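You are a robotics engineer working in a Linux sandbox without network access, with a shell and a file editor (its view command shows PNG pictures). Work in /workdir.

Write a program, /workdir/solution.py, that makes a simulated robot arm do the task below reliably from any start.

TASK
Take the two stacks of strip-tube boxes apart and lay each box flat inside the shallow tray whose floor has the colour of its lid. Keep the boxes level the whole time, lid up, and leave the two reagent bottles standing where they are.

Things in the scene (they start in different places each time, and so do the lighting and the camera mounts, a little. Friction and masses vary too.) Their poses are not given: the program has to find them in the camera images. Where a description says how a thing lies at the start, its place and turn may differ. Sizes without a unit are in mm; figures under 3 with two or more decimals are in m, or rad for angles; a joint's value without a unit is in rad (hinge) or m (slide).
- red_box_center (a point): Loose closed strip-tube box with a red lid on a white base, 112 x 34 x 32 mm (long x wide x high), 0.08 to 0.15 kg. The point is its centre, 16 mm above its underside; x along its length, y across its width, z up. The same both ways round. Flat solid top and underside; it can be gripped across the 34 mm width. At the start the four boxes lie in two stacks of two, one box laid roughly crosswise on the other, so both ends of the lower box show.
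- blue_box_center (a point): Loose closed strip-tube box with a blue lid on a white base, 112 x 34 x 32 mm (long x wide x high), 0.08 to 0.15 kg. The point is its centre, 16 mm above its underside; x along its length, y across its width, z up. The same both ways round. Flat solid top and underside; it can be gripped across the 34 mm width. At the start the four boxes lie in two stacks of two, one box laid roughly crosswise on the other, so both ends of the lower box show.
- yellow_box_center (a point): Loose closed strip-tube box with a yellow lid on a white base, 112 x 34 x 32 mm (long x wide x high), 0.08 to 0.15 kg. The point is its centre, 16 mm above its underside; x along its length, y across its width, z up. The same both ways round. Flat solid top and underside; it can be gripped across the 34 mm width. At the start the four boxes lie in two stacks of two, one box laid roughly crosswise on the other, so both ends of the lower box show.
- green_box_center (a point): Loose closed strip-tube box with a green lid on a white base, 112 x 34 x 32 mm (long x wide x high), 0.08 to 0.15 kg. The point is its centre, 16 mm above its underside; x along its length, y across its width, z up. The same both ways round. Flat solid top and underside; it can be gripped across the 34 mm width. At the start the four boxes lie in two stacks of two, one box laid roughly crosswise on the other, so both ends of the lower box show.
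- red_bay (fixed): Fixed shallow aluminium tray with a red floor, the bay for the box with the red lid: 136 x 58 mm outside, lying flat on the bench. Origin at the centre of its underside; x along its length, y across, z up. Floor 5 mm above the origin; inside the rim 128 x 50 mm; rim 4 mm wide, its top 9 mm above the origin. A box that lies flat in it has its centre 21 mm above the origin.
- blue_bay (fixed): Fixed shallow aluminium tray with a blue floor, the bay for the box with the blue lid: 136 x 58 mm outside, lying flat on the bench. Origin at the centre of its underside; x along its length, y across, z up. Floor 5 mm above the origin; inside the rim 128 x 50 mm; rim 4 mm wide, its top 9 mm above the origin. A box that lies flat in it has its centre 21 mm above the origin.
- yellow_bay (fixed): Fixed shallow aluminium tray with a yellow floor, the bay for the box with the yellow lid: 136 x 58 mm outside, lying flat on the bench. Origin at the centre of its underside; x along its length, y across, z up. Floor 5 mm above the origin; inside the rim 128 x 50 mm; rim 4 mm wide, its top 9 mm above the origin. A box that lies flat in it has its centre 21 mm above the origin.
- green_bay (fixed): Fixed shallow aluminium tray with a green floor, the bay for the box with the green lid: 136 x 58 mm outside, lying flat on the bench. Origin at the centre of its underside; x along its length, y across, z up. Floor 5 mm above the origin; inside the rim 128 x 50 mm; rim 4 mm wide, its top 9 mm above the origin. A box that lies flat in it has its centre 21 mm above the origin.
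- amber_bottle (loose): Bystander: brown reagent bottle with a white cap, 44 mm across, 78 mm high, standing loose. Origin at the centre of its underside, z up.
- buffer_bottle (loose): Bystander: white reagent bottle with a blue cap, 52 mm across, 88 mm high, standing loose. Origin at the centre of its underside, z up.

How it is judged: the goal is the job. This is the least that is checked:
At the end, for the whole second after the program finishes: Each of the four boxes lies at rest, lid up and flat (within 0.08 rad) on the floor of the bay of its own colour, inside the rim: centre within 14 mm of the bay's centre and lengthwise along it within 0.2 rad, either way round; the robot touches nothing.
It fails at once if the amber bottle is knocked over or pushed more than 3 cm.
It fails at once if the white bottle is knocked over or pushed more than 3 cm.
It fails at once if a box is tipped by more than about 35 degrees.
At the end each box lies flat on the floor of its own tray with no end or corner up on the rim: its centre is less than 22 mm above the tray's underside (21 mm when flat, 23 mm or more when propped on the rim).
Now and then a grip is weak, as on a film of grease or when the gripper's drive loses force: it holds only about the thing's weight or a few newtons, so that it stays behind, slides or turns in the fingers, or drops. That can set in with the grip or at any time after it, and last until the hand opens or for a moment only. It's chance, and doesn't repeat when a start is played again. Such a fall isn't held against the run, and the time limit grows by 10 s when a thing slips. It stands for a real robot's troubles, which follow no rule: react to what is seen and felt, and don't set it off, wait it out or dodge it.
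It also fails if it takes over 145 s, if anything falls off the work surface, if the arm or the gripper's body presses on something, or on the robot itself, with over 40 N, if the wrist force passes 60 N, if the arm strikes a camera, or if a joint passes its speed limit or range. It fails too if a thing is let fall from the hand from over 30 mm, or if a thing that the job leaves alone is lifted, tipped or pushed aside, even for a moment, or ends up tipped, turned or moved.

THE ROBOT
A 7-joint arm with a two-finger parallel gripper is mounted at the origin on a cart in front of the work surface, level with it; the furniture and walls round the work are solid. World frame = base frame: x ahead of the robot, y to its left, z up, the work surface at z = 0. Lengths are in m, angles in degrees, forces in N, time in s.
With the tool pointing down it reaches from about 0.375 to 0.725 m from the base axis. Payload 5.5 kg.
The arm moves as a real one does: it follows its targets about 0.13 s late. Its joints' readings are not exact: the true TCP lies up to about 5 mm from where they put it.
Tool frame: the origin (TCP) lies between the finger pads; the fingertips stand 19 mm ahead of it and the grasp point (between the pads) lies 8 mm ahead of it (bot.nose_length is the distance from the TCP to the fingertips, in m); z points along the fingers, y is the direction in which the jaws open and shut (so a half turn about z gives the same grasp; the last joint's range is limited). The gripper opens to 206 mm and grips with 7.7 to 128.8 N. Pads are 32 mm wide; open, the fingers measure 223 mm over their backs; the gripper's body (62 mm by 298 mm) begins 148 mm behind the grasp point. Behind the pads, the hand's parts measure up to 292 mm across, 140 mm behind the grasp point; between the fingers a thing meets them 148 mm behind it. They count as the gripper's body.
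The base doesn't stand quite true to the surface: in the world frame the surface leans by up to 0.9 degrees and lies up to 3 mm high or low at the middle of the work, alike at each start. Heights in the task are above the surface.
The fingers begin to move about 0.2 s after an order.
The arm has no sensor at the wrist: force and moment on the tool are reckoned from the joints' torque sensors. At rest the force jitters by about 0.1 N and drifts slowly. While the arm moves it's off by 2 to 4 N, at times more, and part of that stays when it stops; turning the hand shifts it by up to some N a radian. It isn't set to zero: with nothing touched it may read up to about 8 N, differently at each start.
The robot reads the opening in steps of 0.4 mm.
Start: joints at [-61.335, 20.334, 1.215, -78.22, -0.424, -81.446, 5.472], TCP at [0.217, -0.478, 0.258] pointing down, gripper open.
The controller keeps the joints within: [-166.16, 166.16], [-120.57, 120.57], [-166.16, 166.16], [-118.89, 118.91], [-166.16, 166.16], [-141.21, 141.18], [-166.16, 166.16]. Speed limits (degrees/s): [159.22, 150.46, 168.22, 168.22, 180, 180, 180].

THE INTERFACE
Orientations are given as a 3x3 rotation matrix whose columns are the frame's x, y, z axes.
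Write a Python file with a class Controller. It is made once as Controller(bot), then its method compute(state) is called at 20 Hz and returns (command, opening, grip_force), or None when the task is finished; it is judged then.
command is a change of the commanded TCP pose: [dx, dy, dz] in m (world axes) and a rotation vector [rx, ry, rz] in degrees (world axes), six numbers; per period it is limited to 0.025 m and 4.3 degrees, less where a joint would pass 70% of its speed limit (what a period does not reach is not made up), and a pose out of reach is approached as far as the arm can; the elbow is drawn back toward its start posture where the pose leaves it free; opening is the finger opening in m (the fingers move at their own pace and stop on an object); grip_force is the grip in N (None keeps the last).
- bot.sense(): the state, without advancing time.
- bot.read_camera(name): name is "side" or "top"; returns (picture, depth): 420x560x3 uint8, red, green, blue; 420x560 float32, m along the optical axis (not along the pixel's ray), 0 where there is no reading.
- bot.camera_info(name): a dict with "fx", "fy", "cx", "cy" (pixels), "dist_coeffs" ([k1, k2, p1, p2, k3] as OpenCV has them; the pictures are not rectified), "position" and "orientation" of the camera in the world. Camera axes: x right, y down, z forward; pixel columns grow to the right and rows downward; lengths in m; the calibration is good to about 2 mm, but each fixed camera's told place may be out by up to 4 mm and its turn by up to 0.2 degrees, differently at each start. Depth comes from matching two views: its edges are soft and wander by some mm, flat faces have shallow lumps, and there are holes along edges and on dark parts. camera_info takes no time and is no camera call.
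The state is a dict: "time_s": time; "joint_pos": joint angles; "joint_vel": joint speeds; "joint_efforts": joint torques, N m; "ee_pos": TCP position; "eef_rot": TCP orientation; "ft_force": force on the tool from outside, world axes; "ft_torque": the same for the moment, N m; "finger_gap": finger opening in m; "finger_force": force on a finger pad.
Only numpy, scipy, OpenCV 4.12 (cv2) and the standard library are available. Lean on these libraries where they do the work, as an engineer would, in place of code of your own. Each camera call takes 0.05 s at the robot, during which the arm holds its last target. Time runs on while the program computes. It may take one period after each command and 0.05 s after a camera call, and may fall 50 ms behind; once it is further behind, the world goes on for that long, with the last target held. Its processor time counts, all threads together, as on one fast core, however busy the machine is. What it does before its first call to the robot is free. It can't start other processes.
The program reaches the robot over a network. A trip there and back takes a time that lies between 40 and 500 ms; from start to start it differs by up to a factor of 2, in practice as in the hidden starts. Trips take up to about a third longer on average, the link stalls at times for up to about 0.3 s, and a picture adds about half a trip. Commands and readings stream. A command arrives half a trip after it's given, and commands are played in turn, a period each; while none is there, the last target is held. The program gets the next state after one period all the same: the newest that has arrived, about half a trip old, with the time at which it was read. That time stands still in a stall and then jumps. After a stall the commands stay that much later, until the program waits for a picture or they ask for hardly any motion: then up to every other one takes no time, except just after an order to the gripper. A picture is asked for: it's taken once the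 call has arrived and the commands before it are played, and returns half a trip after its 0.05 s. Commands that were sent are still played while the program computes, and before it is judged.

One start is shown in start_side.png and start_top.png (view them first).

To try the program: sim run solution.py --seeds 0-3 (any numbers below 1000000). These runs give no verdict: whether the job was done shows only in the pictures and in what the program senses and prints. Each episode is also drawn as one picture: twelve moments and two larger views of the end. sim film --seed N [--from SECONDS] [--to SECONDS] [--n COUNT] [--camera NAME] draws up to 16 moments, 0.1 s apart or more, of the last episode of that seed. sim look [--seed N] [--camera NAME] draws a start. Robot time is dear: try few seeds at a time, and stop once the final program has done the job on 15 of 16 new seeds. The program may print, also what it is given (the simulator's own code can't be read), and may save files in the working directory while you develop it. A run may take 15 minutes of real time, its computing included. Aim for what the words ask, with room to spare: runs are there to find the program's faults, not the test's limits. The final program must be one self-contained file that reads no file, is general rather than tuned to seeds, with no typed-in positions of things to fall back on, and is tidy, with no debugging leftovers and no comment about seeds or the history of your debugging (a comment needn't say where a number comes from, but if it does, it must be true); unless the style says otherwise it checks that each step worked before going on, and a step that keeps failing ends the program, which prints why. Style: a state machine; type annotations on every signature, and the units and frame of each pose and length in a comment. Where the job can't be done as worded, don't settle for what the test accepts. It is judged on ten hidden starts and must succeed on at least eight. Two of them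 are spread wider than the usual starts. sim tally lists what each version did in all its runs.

View /workdir/start_side.png

View /workdir/start_top.png

```bash
cd /workdir; ls -la; sim --help; sim run --help; sim look --help; sim film --help; nproc; python3 -V
```

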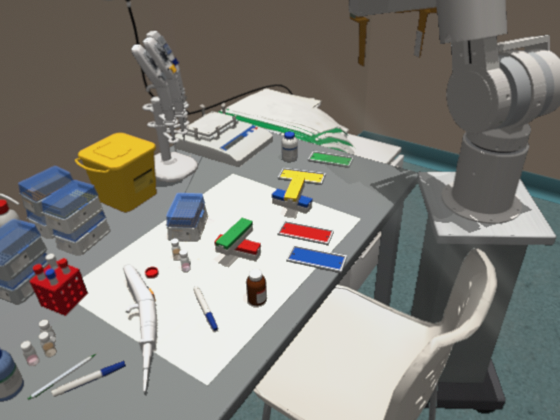

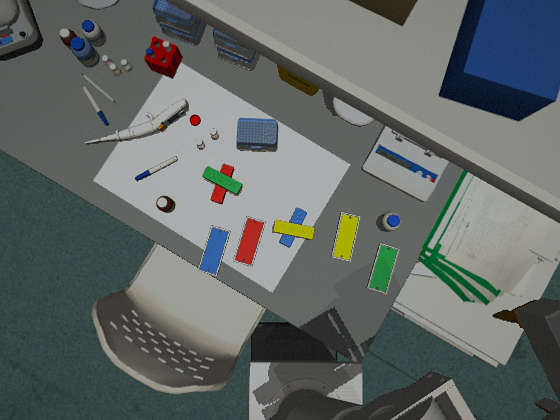

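```text
total 680
drwxr-xr-x  3 agent agent   4096 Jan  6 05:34 .
drwxr-xr-x 23 root  root    4096 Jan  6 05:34 ..
drwxr-xr-x  2 agent agent   4096 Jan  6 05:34 pics
-rw-r--r--  1 agent agent 292939 Jan  1  1970 start_side.png
-rw-r--r--  1 agent agent 387785 Jan  1  1970 start_top.png
usage: sim [-h] {run,look,film,tally} ...

positional arguments:
  {run,look,film,tally}

options:
  -h, --help            show this help message and exit
usage: sim run [-h] [--seeds SEEDS] [--film] program

positional arguments:
  program

options:
  -h, --help     show this help message and exit
  --seeds SEEDS
  --film
usage: sim look [-h] [--seed SEED] [--camera CAMERA]

options:
  -h, --help       show this help message and exit
  --seed SEED
  --camera CAMERA
usage: sim film [-h] [--seed SEED] [--from START] [--to STOP] [--n N]
                [--camera CAMERA]

options:
  -h, --help       show this help message and exit
  --seed SEED
  --from START
  --to STOP
  --n N
  --camera CAMERA
4
Python 3.13.15
```

```bash
cd /workdir; mkdir -p d; cat > cap.py <<'E'
import numpy as np, pickle, os, time
class Controller:
    def __init__(s,bot):
        s.bot=bot
    def compute(s,st):
        b=s.bot; o={'st':st,'nose':b.nose_length}
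        for c in ('top','side'):
            o[c+'_info']=b.camera_info(c)
            o[c]=[]
            for i in range(3):
                o[c].append(b.read_camera(c)); print(b.sense()['time_s'])
        n=len(os.listdir('/workdir/d'))
        pickle.dump(o,open('/workdir/d/c%d.pkl'%n,'wb'))
        print(n,o['top_info'],o['side_info'],st,dir(b))
        return None
E
sim run cap.py --seeds 0-5; ls d pics; python3 -c "import matplotlib, cv2, scipy; print(scipy.__version__)"
```

```text
seed 0: ran (2.52 s)
  peaks (forces smoothed over 0.04 s; joint_speed as a share of its limit): {'wrist_N': 0.05, 'joint_speed': 0.0}
  printed:
    0.1583
    0.3833
    0.575
    0.7667
    0.975
    1.1667
    2 {'fx': 477.7968363953586, 'fy': 477.7968363953586, 'cx': 268.5475775400684, 'cy': 207.6058493311942, 'dist_coeffs': array([0.02144102, 0.        , 0.        , 0.        , 0.        ]), 'position': array([0.44513696, 0.10934791, 1.36686007]), 'orientation': array([[ 4.09245110e-03, -9.95529503e-01,  9.43623899e-02],
           [-9.99991347e-01, -4.00374080e-03,  1.12940762e-03],
           [-7.46556059e-04, -9.43661954e-02, -9.95537274e-01]])} {'fx': 505.1554541292695, 'fy': 505.1554541292695, 'cx': 282.508355387661, 'cy': 199.60317786479993, 'dist_coeffs': array([-0.03024917,  0.        ,  0.        ,  0.        ,  0.        ]), 'position': array([0.45768985, 1.18507503, 0.79707148]), 'orientation': array([[-0.99727595, -0.02304559,  0.07006844],
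           [-0.07108352,  0.55389419, -0.82954708],
           [-0.0196931 , -0.83226806, -0.55402351]])} {'time_s': 0.0, 'joint_pos': array([-61.33507713,  20.34995871,   1.21857273, -78.26210403,
            -0.41999446, -81.44657054,   5.47213582]), 'joint_vel': array([-0.08353357, -0.03458826, -0.06470652,  0.00279674,  0.04024572,
            0.12748997,  0.01421234]), 'joint_efforts': array([ -1.95946933, -75.65090209,  -5.23112254,  30.69158173,
            -3.27795468,   0.46544107,   0.10108651]), 'ee_pos': array([ 0.21676224, -0.47776239,  0.25710063]), 'eef_rot': array([[ 4.13075481e-01, -9.10696728e-01, -3.42674615e-04],
           [-9.10696291e-01, -4.13075619e-01,  8.93496732e-04],
           [-9.55255078e-04, -5.70090914e-05, -9.99999542e-01]]), 'ft_force': array([ 1.90866244,  2.24630692, -3.67184441]), 'ft_torque': array([ 0.3607532 , -0.15137281,  0.09404305]), 'finger_force': 0.0, 'finger_gap': 0.20540799999999998} ['MotionError', '__class__', '__delattr__', '__dict__', '__dir__', '__doc__', '__eq__', '__format__', '__ge__', '__getattribute__', '__getstate__', '__gt__', '__hash__', '__init__', '__init_subclass__', '__le__', '__lt__', '__module__', '__ne__', '__new__', '__reduce__', '__reduce_ex__', '__repr__', '__setattr__', '__sizeof__', '__str__', '__subclasshook__', '__weakref__', 'camera_info', 'nose_length', 'read_camera', 'sense']
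seed 1: ran (2.28 s)
  peaks (forces smoothed over 0.04 s; joint_speed as a share of its limit): {'wrist_N': 0.05, 'joint_speed': 0.0}
  printed:
    0.125
    0.2917
    0.45
    0.625
    0.7833
    0.95
    1 {'fx': 477.7968363953586, 'fy': 477.7968363953586, 'cx': 268.5475775400684, 'cy': 207.6058493311942, 'dist_coeffs': array([0.02144102, 0.        , 0.        , 0.        , 0.        ]), 'position': array([0.44740734, 0.09790995, 1.36395035]), 'orientation': array([[-0.01939597, -0.99738328,  0.0696447 ],
           [-0.99980424,  0.01907644, -0.00525024],
           [ 0.00390793, -0.0697329 , -0.99755804]])} {'fx': 505.1554541292695, 'fy': 505.1554541292695, 'cx': 282.508355387661, 'cy': 199.60317786479993, 'dist_coeffs': array([-0.03024917,  0.        ,  0.        ,  0.        ,  0.        ]), 'position': array([0.47505298, 1.19021417, 0.820171  ]), 'orientation': array([[-0.99835403, -0.01951707,  0.05392872],
           [-0.05546074,  0.56801317, -0.82114867],
           [-0.0146058 , -0.82278802, -0.56816067]])} {'time_s': 0.0, 'joint_pos': array([-61.3348243 ,  20.35019041,   1.21822014, -78.2623557 ,
            -0.41992303, -81.44590179,   5.47163608]), 'joint_vel': array([-0.07161549, -0.00432063,  0.09078786,  0.07330346,  0.05047627,
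            0.06562587,  0.03756201]), 'joint_efforts': array([ 2.87869146e-01, -7.46863812e+01, -3.51088269e+00,  2.85631714e+01,
           -1.93541097e+00, -4.76760067e-01, -3.43429395e-02]), 'ee_pos': array([ 0.21676303, -0.47776433,  0.25709715]), 'eef_rot': array([[ 4.13082047e-01, -9.10693750e-01, -3.41792454e-04],
           [-9.10693316e-01, -4.13082184e-01,  8.90322767e-04],
           [-9.51999752e-04, -5.65082473e-05, -9.99999545e-01]]), 'ft_force': array([-0.05839003, -3.15543794, -0.97419261]), 'ft_torque': array([ 0.00367021,  0.00690232, -0.03731126]), 'finger_force': 0.0, 'finger_gap': 0.20540799999999998} ['MotionError', '__class__', '__delattr__', '__dict__', '__dir__', '__doc__', '__eq__', '__format__', '__ge__', '__getattribute__', '__getstate__', '__gt__', '__hash__', '__init__', '__init_subclass__', '__le__', '__lt__', '__module__', '__ne__', '__new__', '__reduce__', '__reduce_ex__', '__repr__', '__setattr__', '__sizeof__', '__str__', '__subclasshook__', '__weakref__', 'camera_info', 'nose_length', 'read_camera', 'sense']
seed 2: ran (2.92 s)
  peaks (forces smoothed over 0.04 s; joint_speed as a share of its limit): {'wrist_N': 0.05, 'joint_speed': 0.0}
  printed:
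    0.2
    0.45
    0.7333
    1.0083
    1.275
    1.55
    3 {'fx': 477.7968363953586, 'fy': 477.7968363953586, 'cx': 268.5475775400684, 'cy': 207.6058493311942, 'dist_coeffs': array([0.02144102, 0.        , 0.        , 0.        , 0.        ]), 'position': array([0.43173749, 0.09127221, 1.39045703]), 'orientation': array([[-0.02901219, -0.99547682,  0.09046658],
           [-0.99954991,  0.0295835 ,  0.00498027],
           [-0.00763406, -0.09028138, -0.99588704]])} {'fx': 505.1554541292695, 'fy': 505.1554541292695, 'cx': 282.508355387661, 'cy': 199.60317786479993, 'dist_coeffs': array([-0.03024917,  0.        ,  0.        ,  0.        ,  0.        ]), 'position': array([0.47961605, 1.1839432 , 0.81492012]), 'orientation': array([[-0.99732675, -0.01625259,  0.07124043],
           [-0.06779434,  0.56956761, -0.81914386],
           [-0.02726303, -0.82178379, -0.56914685]])} {'time_s': 0.0, 'joint_pos': array([-61.33448399,  20.35019907,   1.21838275, -78.26212761,
            -0.42019811, -81.44569895,   5.47180458]), 'joint_vel': array([ 0.04877332,  0.0281974 ,  0.05163368, -0.05662027,  0.0404152 ,
            0.02404015,  0.01236867]), 'joint_efforts': array([-3.32668745e-01, -7.54734823e+01, -4.00222649e+00,  3.00032415e+01,
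           -2.63065926e+00, -5.49516809e-02,  2.27296513e-02]), 'ee_pos': array([ 0.21676728, -0.47776689,  0.25709867]), 'eef_rot': array([[ 4.13087829e-01, -9.10691127e-01, -3.41381376e-04],
           [-9.10690702e-01, -4.13087966e-01,  8.82037311e-04],
           [-9.44284091e-04, -5.34660322e-05, -9.99999553e-01]]), 'ft_force': array([-0.15542022, -0.36875629, -3.42092171]), 'ft_torque': array([ 0.09728257, -0.25207383,  0.02151046]), 'finger_force': 0.0, 'finger_gap': 0.20540799999999998} ['MotionError', '__class__', '__delattr__', '__dict__', '__dir__', '__doc__', '__eq__', '__format__', '__ge__', '__getattribute__', '__getstate__', '__gt__', '__hash__', '__init__', '__init_subclass__', '__le__', '__lt__', '__module__', '__ne__', '__new__', '__reduce__', '__reduce_ex__', '__repr__', '__setattr__', '__sizeof__', '__str__', '__subclasshook__', '__weakref__', 'camera_info', 'nose_length', 'read_camera', 'sense']
seed 3: ran (2.45 s)
  peaks (forces smoothed over 0.04 s; joint_speed as a share of its limit): {'wrist_N': 0.05, 'joint_speed': 0.0}
  printed:
    0.15
    0.3333
    0.525
    0.7167
    0.9083
    1.1083
    0 {'fx': 477.7968363953586, 'fy': 477.7968363953586, 'cx': 268.5475775400684, 'cy': 207.6058493311942, 'dist_coeffs': array([0.02144102, 0.        , 0.        , 0.        , 0.        ]), 'position': array([0.4472532 , 0.09073365, 1.38590437]), 'orientation': array([[-0.01253237, -0.99692091,  0.07740572],
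           [-0.99989502,  0.01305743,  0.00628076],
           [-0.00727214, -0.07731888, -0.99697989]])} {'fx': 505.1554541292695, 'fy': 505.1554541292695, 'cx': 282.508355387661, 'cy': 199.60317786479993, 'dist_coeffs': array([-0.03024917,  0.        ,  0.        ,  0.        ,  0.        ]), 'position': array([0.45724893, 1.18060323, 0.81109981]), 'orientation': array([[-0.99405734, -0.0742708 ,  0.07958549],
           [-0.10779628,  0.56976007, -0.81471064],
           [ 0.01516458, -0.81844811, -0.5743803 ]])} {'time_s': 0.0, 'joint_pos': array([-61.3347292 ,  20.35015357,   1.21813022, -78.26215634,
            -0.41958275, -81.44603501,   5.4718843 ]), 'joint_vel': array([ 0.00623077,  0.04428266, -0.01329232, -0.0376442 ,  0.00092943,
           -0.04582801,  0.00174028]), 'joint_efforts': array([-1.31938776e+00, -7.28689211e+01, -4.49556294e+00,  2.82615752e+01,
           -2.48023809e+00, -4.50309271e-02,  6.70667469e-02]), 'ee_pos': array([ 0.21676565, -0.47776348,  0.25709844]), 'eef_rot': array([[ 4.13077446e-01, -9.10695839e-01, -3.36298692e-04],
           [-9.10695405e-01, -4.13077578e-01,  8.91418976e-04],
           [-9.50729001e-04, -6.19594000e-05, -9.99999546e-01]]), 'ft_force': array([1.36854524, 0.66742329, 1.4421786 ]), 'ft_torque': array([-0.01779326, -0.10149083,  0.05839025]), 'finger_force': 0.0, 'finger_gap': 0.20540799999999998} ['MotionError', '__class__', '__delattr__', '__dict__', '__dir__', '__doc__', '__eq__', '__format__', '__ge__', '__getattribute__', '__getstate__', '__gt__', '__hash__', '__init__', '__init_subclass__', '__le__', '__lt__', '__module__', '__ne__', '__new__', '__reduce__', '__reduce_ex__', '__repr__', '__setattr__', '__sizeof__', '__str__', '__subclasshook__', '__weakref__', 'camera_info', 'nose_length', 'read_camera', 'sense']
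seed 4: ran (2.58 s)
  peaks (forces smoothed over 0.04 s; joint_speed as a share of its limit): {'wrist_N': 0.05, 'joint_speed': 0.0}
  printed:
    0.1583
    0.3667
    0.5667
    0.8
    1.0083
    1.225
    5 {'fx': 477.7968363953586, 'fy': 477.7968363953586, 'cx': 268.5475775400684, 'cy': 207.6058493311942, 'dist_coeffs': array([0.02144102, 0.        , 0.        , 0.        , 0.        ]), 'position': array([0.44920517, 0.09641367, 1.36143098]), 'orientation': array([[-0.03159934, -0.99484498,  0.09635841],
           [-0.99949553,  0.03114435, -0.00622263],
           [ 0.00318953, -0.09650643, -0.99532725]])} {'fx': 505.1554541292695, 'fy': 505.1554541292695, 'cx': 282.508355387661, 'cy': 199.60317786479993, 'dist_coeffs': array([-0.03024917,  0.        ,  0.        ,  0.        ,  0.        ]), 'position': array([0.46415918, 1.19217194, 0.82060513]), 'orientation': array([[-0.99439039, -0.07061706,  0.07874638],
           [-0.10472326,  0.55271516, -0.82676417],
           [ 0.01485933, -0.83037292, -0.55700989]])} {'time_s': 0.0, 'joint_pos': array([-61.33476471,  20.35020106,   1.21831135, -78.26195361,
            -0.41987029, -81.44605225,   5.47133564]), 'joint_vel': array([-0.02559656, -0.03702676, -0.03462503,  0.02201825,  0.03218766,
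           -0.01256429,  0.00152896]), 'joint_efforts': array([  1.57377735, -74.07615782,  -1.9012236 ,  29.63980036,
            -0.89297429,   0.42519716,   0.16293884]), 'ee_pos': array([ 0.21676585, -0.47776573,  0.25709945]), 'eef_rot': array([[ 4.13088959e-01, -9.10690615e-01, -3.38428155e-04],
           [-9.10690185e-01, -4.13089094e-01,  8.87391817e-04],
           [-9.47940380e-04, -5.83685634e-05, -9.99999549e-01]]), 'ft_force': array([-4.16915026, -0.96084914, -0.90923725]), 'ft_torque': array([-0.16612358,  0.58540495,  0.17152648]), 'finger_force': 0.0, 'finger_gap': 0.20540799999999998} ['MotionError', '__class__', '__delattr__', '__dict__', '__dir__', '__doc__', '__eq__', '__format__', '__ge__', '__getattribute__', '__getstate__', '__gt__', '__hash__', '__init__', '__init_subclass__', '__le__', '__lt__', '__module__', '__ne__', '__new__', '__reduce__', '__reduce_ex__', '__repr__', '__setattr__', '__sizeof__', '__str__', '__subclasshook__', '__weakref__', 'camera_info', 'nose_length', 'read_camera', 'sense']
seed 5: ran (2.88 s)
  peaks (forces smoothed over 0.04 s; joint_speed as a share of its limit): {'wrist_N': 0.05, 'joint_speed': 0.0}
  printed:
    0.1917
    0.4417
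    0.7167
    0.9833
    1.2417
    1.5
    4 {'fx': 477.7968363953586, 'fy': 477.7968363953586, 'cx': 268.5475775400684, 'cy': 207.6058493311942, 'dist_coeffs': array([0.02144102, 0.        , 0.        , 0.        , 0.        ]), 'position': array([0.42278792, 0.0968837 , 1.39066622]), 'orientation': array([[-1.84970795e-02, -9.94623562e-01,  1.01891258e-01],
           [-9.99828679e-01,  1.84706394e-02, -1.20302204e-03],
           [-6.85442612e-04, -1.01896054e-01, -9.94794815e-01]])} {'fx': 505.1554541292695, 'fy': 505.1554541292695, 'cx': 282.508355387661, 'cy': 199.60317786479993, 'dist_coeffs': array([-0.03024917,  0.        ,  0.        ,  0.        ,  0.        ]), 'position': array([0.48721695, 1.18025607, 0.80500121]), 'orientation': array([[-0.99871023, -0.0048565 ,  0.05053998],
           [-0.04415626,  0.57442553, -0.81736499],
           [-0.02506192, -0.81854244, -0.5738991 ]])} {'time_s': 0.0, 'joint_pos': array([-61.33471016,  20.34993297,   1.21824561, -78.2625419 ,
            -0.41982227, -81.44636993,   5.47125907]), 'joint_vel': array([-0.04200749, -0.07307963,  0.02757532,  0.00152623,  0.03685417,
           -0.09903029, -0.04572442]), 'joint_efforts': array([  0.34306972, -73.70674112,  -3.19803648,  27.89381318,
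            -1.52628134,  -1.06705453,  -0.23374251]), 'ee_pos': array([ 0.21676241, -0.47775912,  0.25709819]), 'eef_rot': array([[ 4.13090015e-01, -9.10690135e-01, -3.43680167e-04],
           [-9.10689695e-01, -4.13090154e-01,  8.97224820e-04],
           [-9.59064685e-04, -5.76486280e-05, -9.99999538e-01]]), 'ft_force': array([-0.07756895, -2.42685352, -0.68843445]), 'ft_torque': array([-0.86704419,  0.09705066, -0.23775187]), 'finger_force': 0.0, 'finger_gap': 0.20540799999999998} ['MotionError', '__class__', '__delattr__', '__dict__', '__dir__', '__doc__', '__eq__', '__format__', '__ge__', '__getattribute__', '__getstate__', '__gt__', '__hash__', '__init__', '__init_subclass__', '__le__', '__lt__', '__module__', '__ne__', '__new__', '__reduce__', '__reduce_ex__', '__repr__', '__setattr__', '__sizeof__', '__str__', '__subclasshook__', '__weakref__', 'camera_info', 'nose_length', 'read_camera', 'sense']
6 run
d:
c0.pkl
c1.pkl
c2.pkl
c3.pkl
c4.pkl
c5.pkl

pics:
Traceback (most recent call last):
  File "<string>", line 1, in <module>
    import matplotlib, cv2, scipy; print(scipy.__version__)
    ^^^^^^^^^^^^^^^^^^^^^^^^^^^^^
ModuleNotFoundError: No module named 'matplotlib'
```

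```bash
cd /workdir; cat > v.py <<'E'
import numpy as np, pickle, cv2
def cloud(info,d):
    K=np.array([[info['fx'],0,info['cx']],[0,info['fy'],info['cy']],[0,0,1]])
    u,v=np.meshgrid(np.arange(560),np.arange(420))
    n=cv2.undistortPoints(np.stack([u,v],-1).reshape(-1,1,2).astype(float),K,info['dist_coeffs']).reshape(420,560,2)
    r=np.dstack([n,np.ones((420,560))])@info['orientation'].T
    return info['position']+r*d[...,None]
if __name__=='__main__':
  T=[];S=[]
  for i in range(6):
    o=pickle.load(open(f'd/c{i}.pkl','rb'))
    T.append(cv2.resize(o['top'][0][0][80:340,100:460,::-1],None,fx=2,fy=2,interpolation=cv2.INTER_CUBIC))
    S.append(cv2.resize(o['side'][0][0][100:360,100:460,::-1],None,fx=2,fy=2,interpolation=cv2.INTER_CUBIC))
  cv2.imwrite('t.png',np.vstack([np.hstack(T[i:i+2]) for i in (0,2,4)]))
  cv2.imwrite('s.png',np.vstack([np.hstack(S[i:i+2]) for i in (0,2,4)]))
  o=pickle.load(open(f'd/c2.pkl','rb'))
  R=[]
  for c in('top','side'):
    d=o[c][0][1];P=cloud(o[c+'_info'],d)
    z=cv2.applyColorMap(np.clip((P[...,2]+.02)/.14*255,0,255).astype(np.uint8),cv2.COLORMAP_TURBO); z[d==0]=0
    z2=cv2.applyColorMap(np.clip((P[...,2]+.02)/.9*255,0,255).astype(np.uint8),cv2.COLORMAP_TURBO); z2[d==0]=0
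    R.append(np.hstack([o[c][0][0][...,::-1],z,z2]))
    dd=o[c][1][1]-d; m=(d>0)&(o[c][1][1]>0); print(np.percentile(abs(dd[m]),[50,90]), np.std(o[c][0][0].astype(float)-o[c][1][0]))
    if c=='top':
        for u,v in[(400,60),(300,30),(520,180),(480,110),(500,50),(380,130),(250,45),(300,80),(360,100),(200,330)]:print(u,v,P[v,u])
  cv2.imwrite('z.png',np.vstack(R))
E
python3 v.py
```

View /workdir/t.png

View /workdir/z.png

```text
[0.00319982 0.01056676] 2.632961660698775
400 60 [ 0.71442537 -0.07273351  0.71916479]
300 30 [0.75717126 0.06693154 0.72025512]
520 180 [ 0.54425414 -0.22718727  0.72803605]
480 110 [ 0.64318395 -0.1814986   0.71888489]
500 50 [ 0.6890812  -0.16701721  0.80949056]
380 130 [ 0.79762791 -0.20792023  0.02078039]
250 45 [0.99385637 0.16167306 0.14352711]
300 80 [0.44513696 0.10934791 1.36686007]
360 100 [ 0.6641131  -0.02042937  0.69779969]
200 330 [ 0.182605    0.34335805 -0.29801107]
[0.00402367 0.01330786] 0.8138220132090741
```

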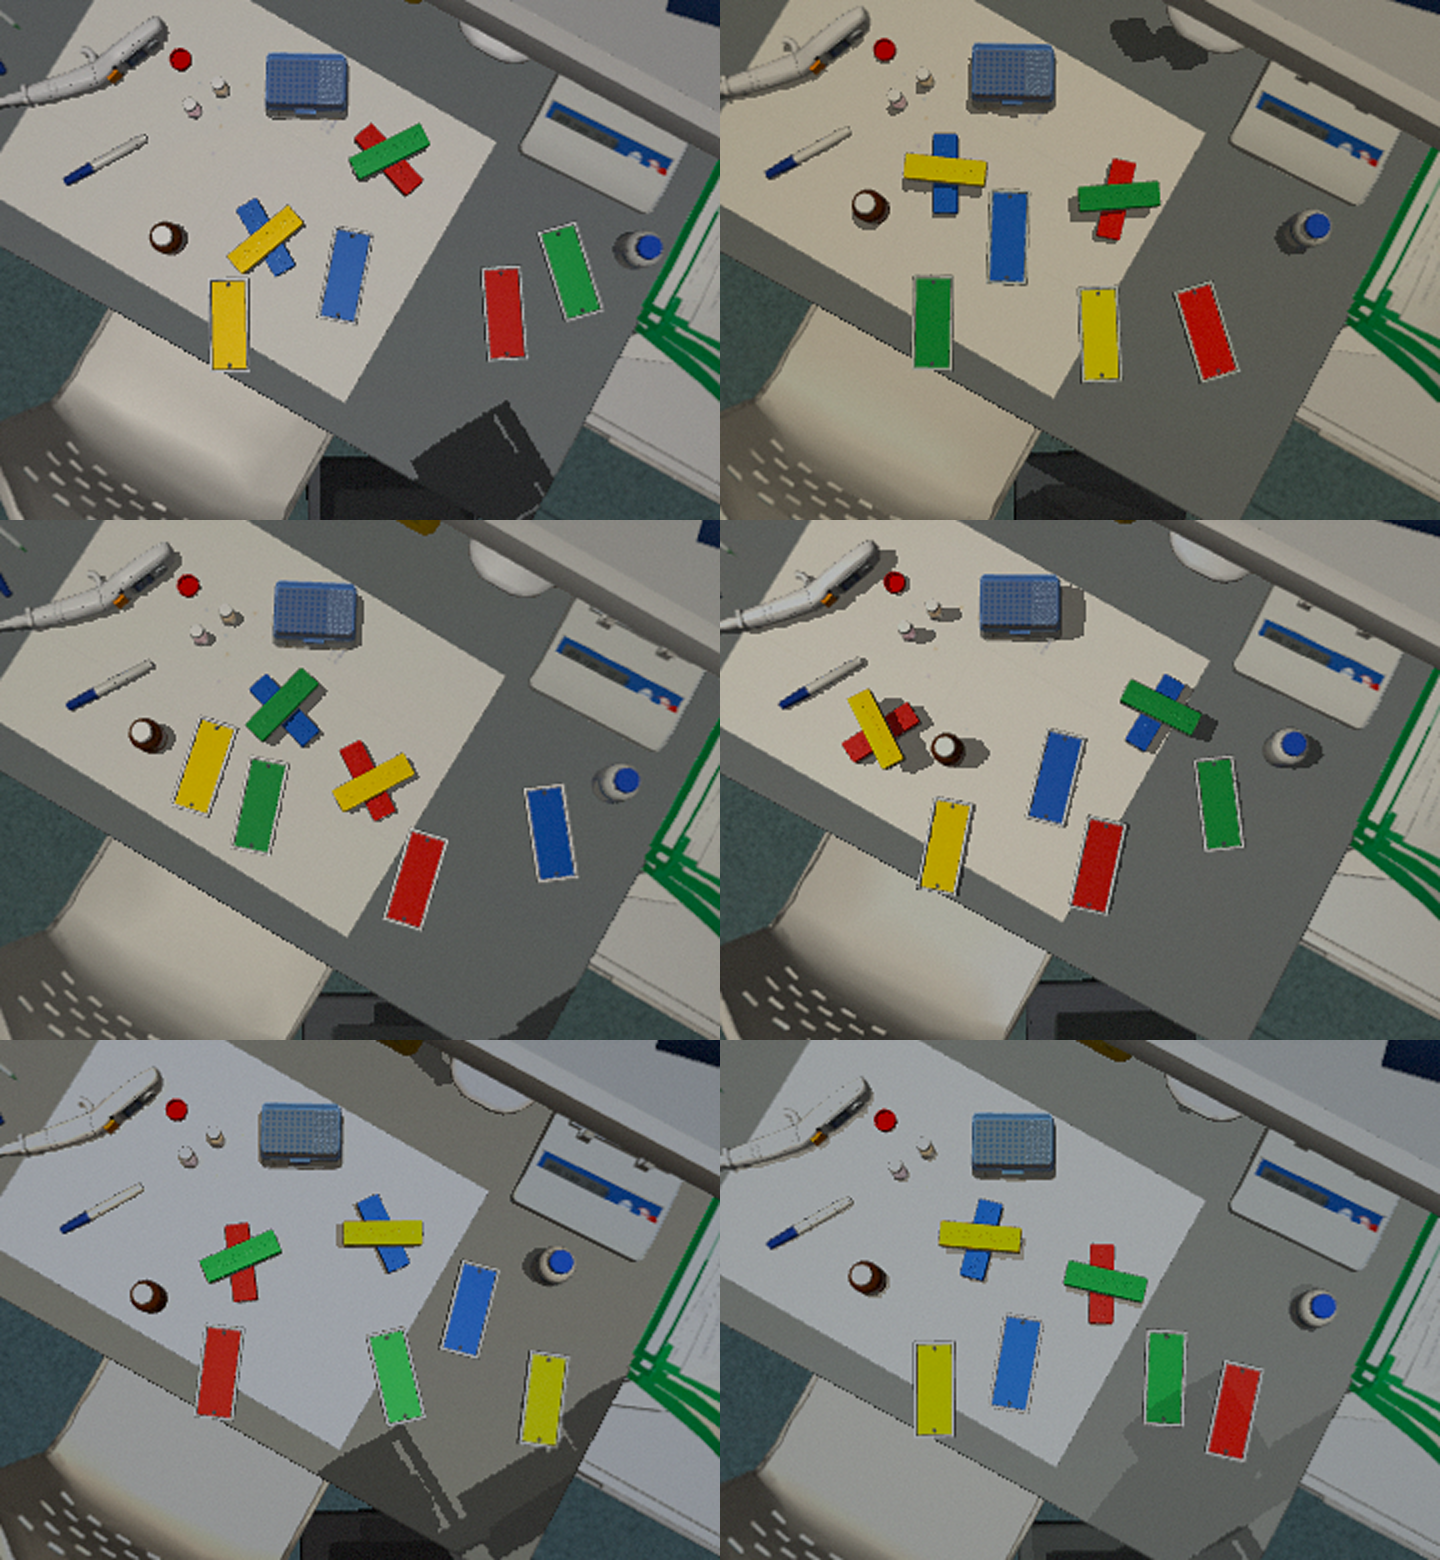

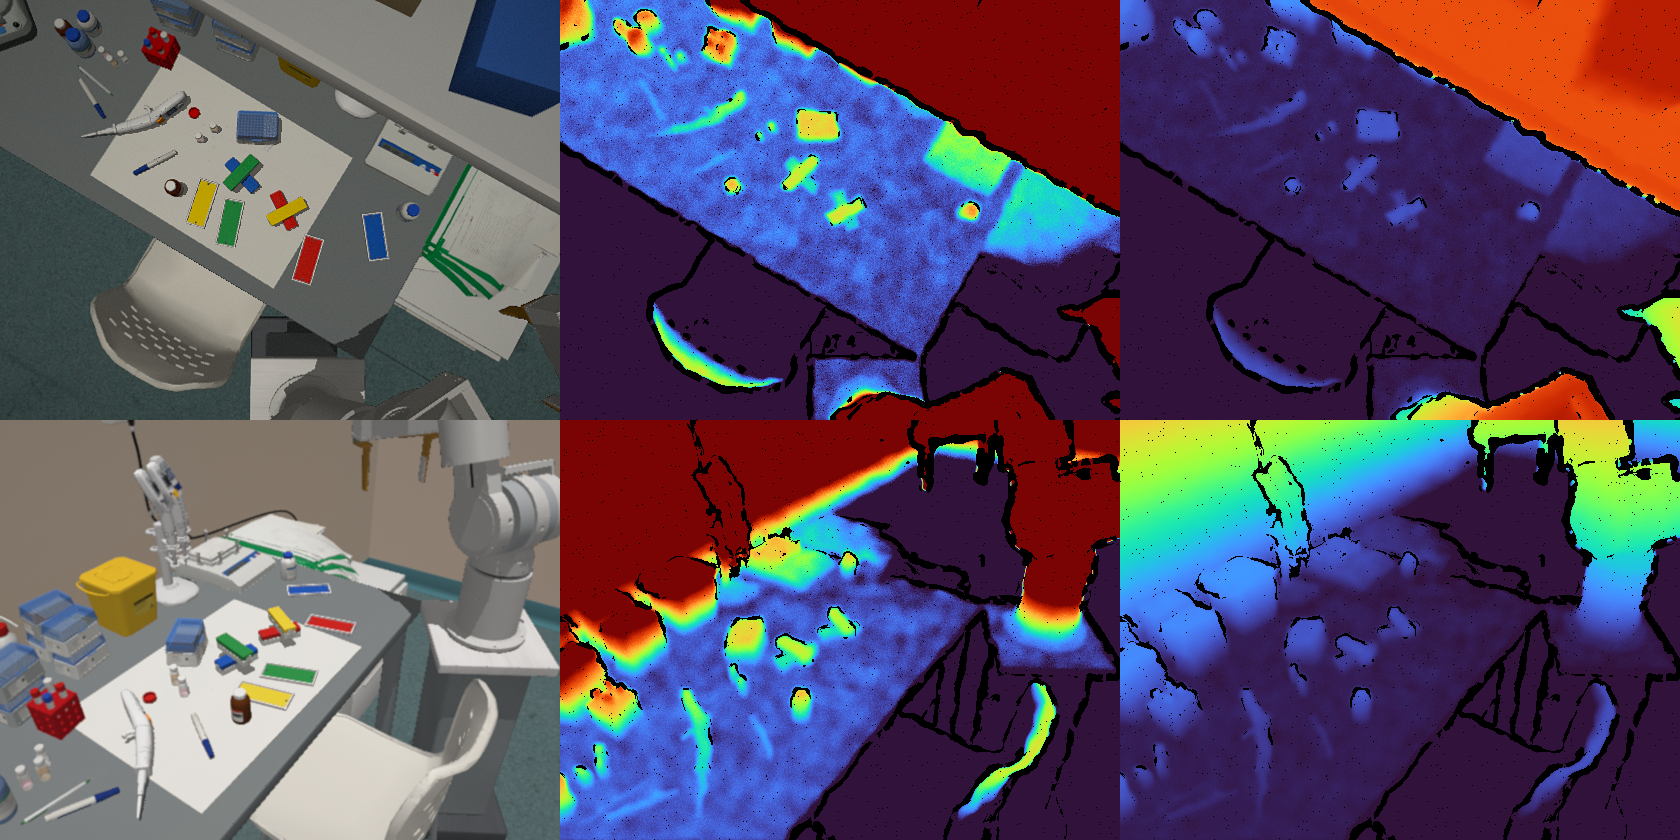

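```bash
cd /workdir; cat > v2.py <<'E'
from v import *
np.set_printoptions(precision=4,suppress=True)
for i in range(6):
    o=pickle.load(open(f'd/c{i}.pkl','rb'))
    for c in('top','side'):
        d=o[c][0][1];P=cloud(o[c+'_info'],d)[d>0]
        r=np.hypot(P[:,0],P[:,1]);Q=P[(abs(P[:,2])<.02)&(r>.3)&(r<.8)&(P[:,0]>.25)]
        A=np.c_[Q[:,0]-.5,Q[:,1],np.ones(len(Q))];m=np.ones(len(Q),bool)
        for k in range(8):
            p=np.linalg.lstsq(A[m],Q[m,2],rcond=None)[0];e=Q[:,2]-A@p;m=abs(e)<2.2*e[m].std()
        print(i,c,p,e[m].std())
o=pickle.load(open(f'd/c2.pkl','rb'))
H=[]
for c in('top','side'):
    d=o[c][0][1];P=cloud(o[c+'_info'],d)[d>0]
    im=np.zeros((700,600))
    a=((1.1-P[:,0])/.002).astype(int);b=((.6-P[:,1])/.002).astype(int);m=(a>=0)&(a<700)&(b>=0)&(b<600)
    np.maximum.at(im,(a[m],b[m]),P[m,2]+.02)
    im=cv2.dilate(im,np.ones((2,2)))
    z=cv2.applyColorMap(np.clip(im/.8*255,0,255).astype(np.uint8),cv2.COLORMAP_TURBO)
    for r in(.375,.725):cv2.circle(z,(300,550),int(r/.002),(255,255,255),1)
    H.append(z)
    if c=='top':
        Q=P[(P[:,2]>.6)&(P[:,0]>.35)];s=Q[:,0]*.866-Q[:,1]*.5
        for lo in np.arange(.54,.64,.01):
            m=(s>lo)&(s<lo+.01)
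            if m.sum():print(lo,m.sum(),np.percentile(Q[m,2],[2,50,98]))
        print('arm',np.percentile(P[(P[:,0]<.3)][:,2],99.9))
cv2.imwrite('z.png',np.hstack(H))
a=cv2.resize(o['top'][0][0][140:290,160:400,::-1],None,fx=5,fy=5,interpolation=cv2.INTER_NEAREST)
b=cv2.resize(o['side'][0][0][150:300,150:390,::-1],None,fx=5,fy=5,interpolation=cv2.INTER_NEAREST)
cv2.imwrite('t.png',np.vstack([a,b]))
for i in range(6):
    o=pickle.load(open(f'd/c{i}.pkl','rb'));im=o['top'][0][0];h=cv2.cvtColor(im,cv2.COLOR_RGB2HSV)
    n,l,st,ce=cv2.connectedComponentsWithStats(((h[...,1]>110)&(h[...,2]>50)).astype(np.uint8)*0+cv2.erode(((h[...,1]>110)&(h[...,2]>50)).astype(np.uint8),np.ones((3,3))))
    print(i,[(int(st[k,4]),np.median(h[l==k],0).astype(int).tolist()) for k in range(1,n) if 200<st[k,4]<900 and 100<ce[k,1]<330], h[150,170],h[290,330])
E
python3 v2.py
```

View /workdir/t.png

View /workdir/z.png

```text
0 top [ 0.0084  0.0005 -0.0011] 0.003644404498514499
0 side [ 0.0116 -0.0052  0.0002] 0.0028334343430827247
1 top [ 0.0063  0.0068 -0.0036] 0.003623676426348747
1 side [ 0.0076 -0.0001  0.0008] 0.0031071883543383224
2 top [ 0.0105  0.003  -0.006 ] 0.0036686339630437248
2 side [ 0.0116  0.0023 -0.0084] 0.0031742529155985746
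3 top [ 0.0091  0.0056 -0.0027] 0.003908134462984173
3 side [ 0.0135  0.0037 -0.0064] 0.0031826620595779764
4 top [0.0089 0.0033 0.007 ] 0.003680992750595206
4 side [ 0.0054  0.0029 -0.0022] 0.003120594654108205
5 top [ 0.0019  0.0036 -0.0055] 0.0036007507151135606
5 side [ 0.0079  0.0049 -0.0057] 0.003219926315422916
0.5700000000000001 21 [0.711  0.7197 0.7313]
0.5800000000000001 5034 [0.6939 0.7269 0.7349]
0.5900000000000001 2472 [0.667  0.7318 0.7355]
0.6000000000000001 1699 [0.6609 0.7217 0.7294]
0.6100000000000001 2538 [0.7152 0.7184 0.7213]
0.6200000000000001 2483 [0.7153 0.7183 0.7214]
0.6300000000000001 2358 [0.7151 0.7183 0.7216]
arm 0.8093410292262131
0 [(580, [68, 201, 137]), (648, [74, 255, 87]), (559, [25, 234, 198]), (547, [69, 199, 133]), (567, [108, 174, 161]), (596, [1, 219, 167]), (610, [24, 231, 205])] [ 20  20 154] [80  8 92]
1 [(653, [27, 255, 177]), (630, [66, 221, 115]), (585, [107, 213, 140]), (611, [67, 218, 112]), (615, [2, 254, 168]), (627, [27, 255, 178]), (516, [73, 255, 83])] [ 22  39 168] [30 20 88]
2 [(455, [68, 202, 117]), (576, [25, 255, 189]), (637, [25, 255, 184]), (575, [68, 192, 119]), (574, [108, 228, 134]), (593, [2, 236, 161]), (515, [74, 255, 87])] [ 21  25 171] [70  8 91]
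3 [(639, [73, 255, 87]), (421, [68, 211, 115]), (481, [26, 255, 185]), (551, [109, 206, 145]), (551, [68, 212, 113]), (578, [26, 255, 185]), (574, [2, 240, 155])] [26 21 95] [60  8 93]
4 [(598, [31, 255, 164]), (652, [73, 255, 95]), (444, [67, 195, 153]), (550, [108, 201, 171]), (576, [2, 217, 163]), (548, [67, 175, 163]), (580, [31, 249, 162])] [104  17 168] [ 34  18 111]
5 [(641, [31, 255, 165]), (678, [73, 255, 97]), (630, [68, 211, 140]), (601, [107, 202, 169]), (597, [68, 207, 139]), (618, [31, 255, 163]), (601, [2, 230, 163])] [110   9 163] [60  8 98]
```

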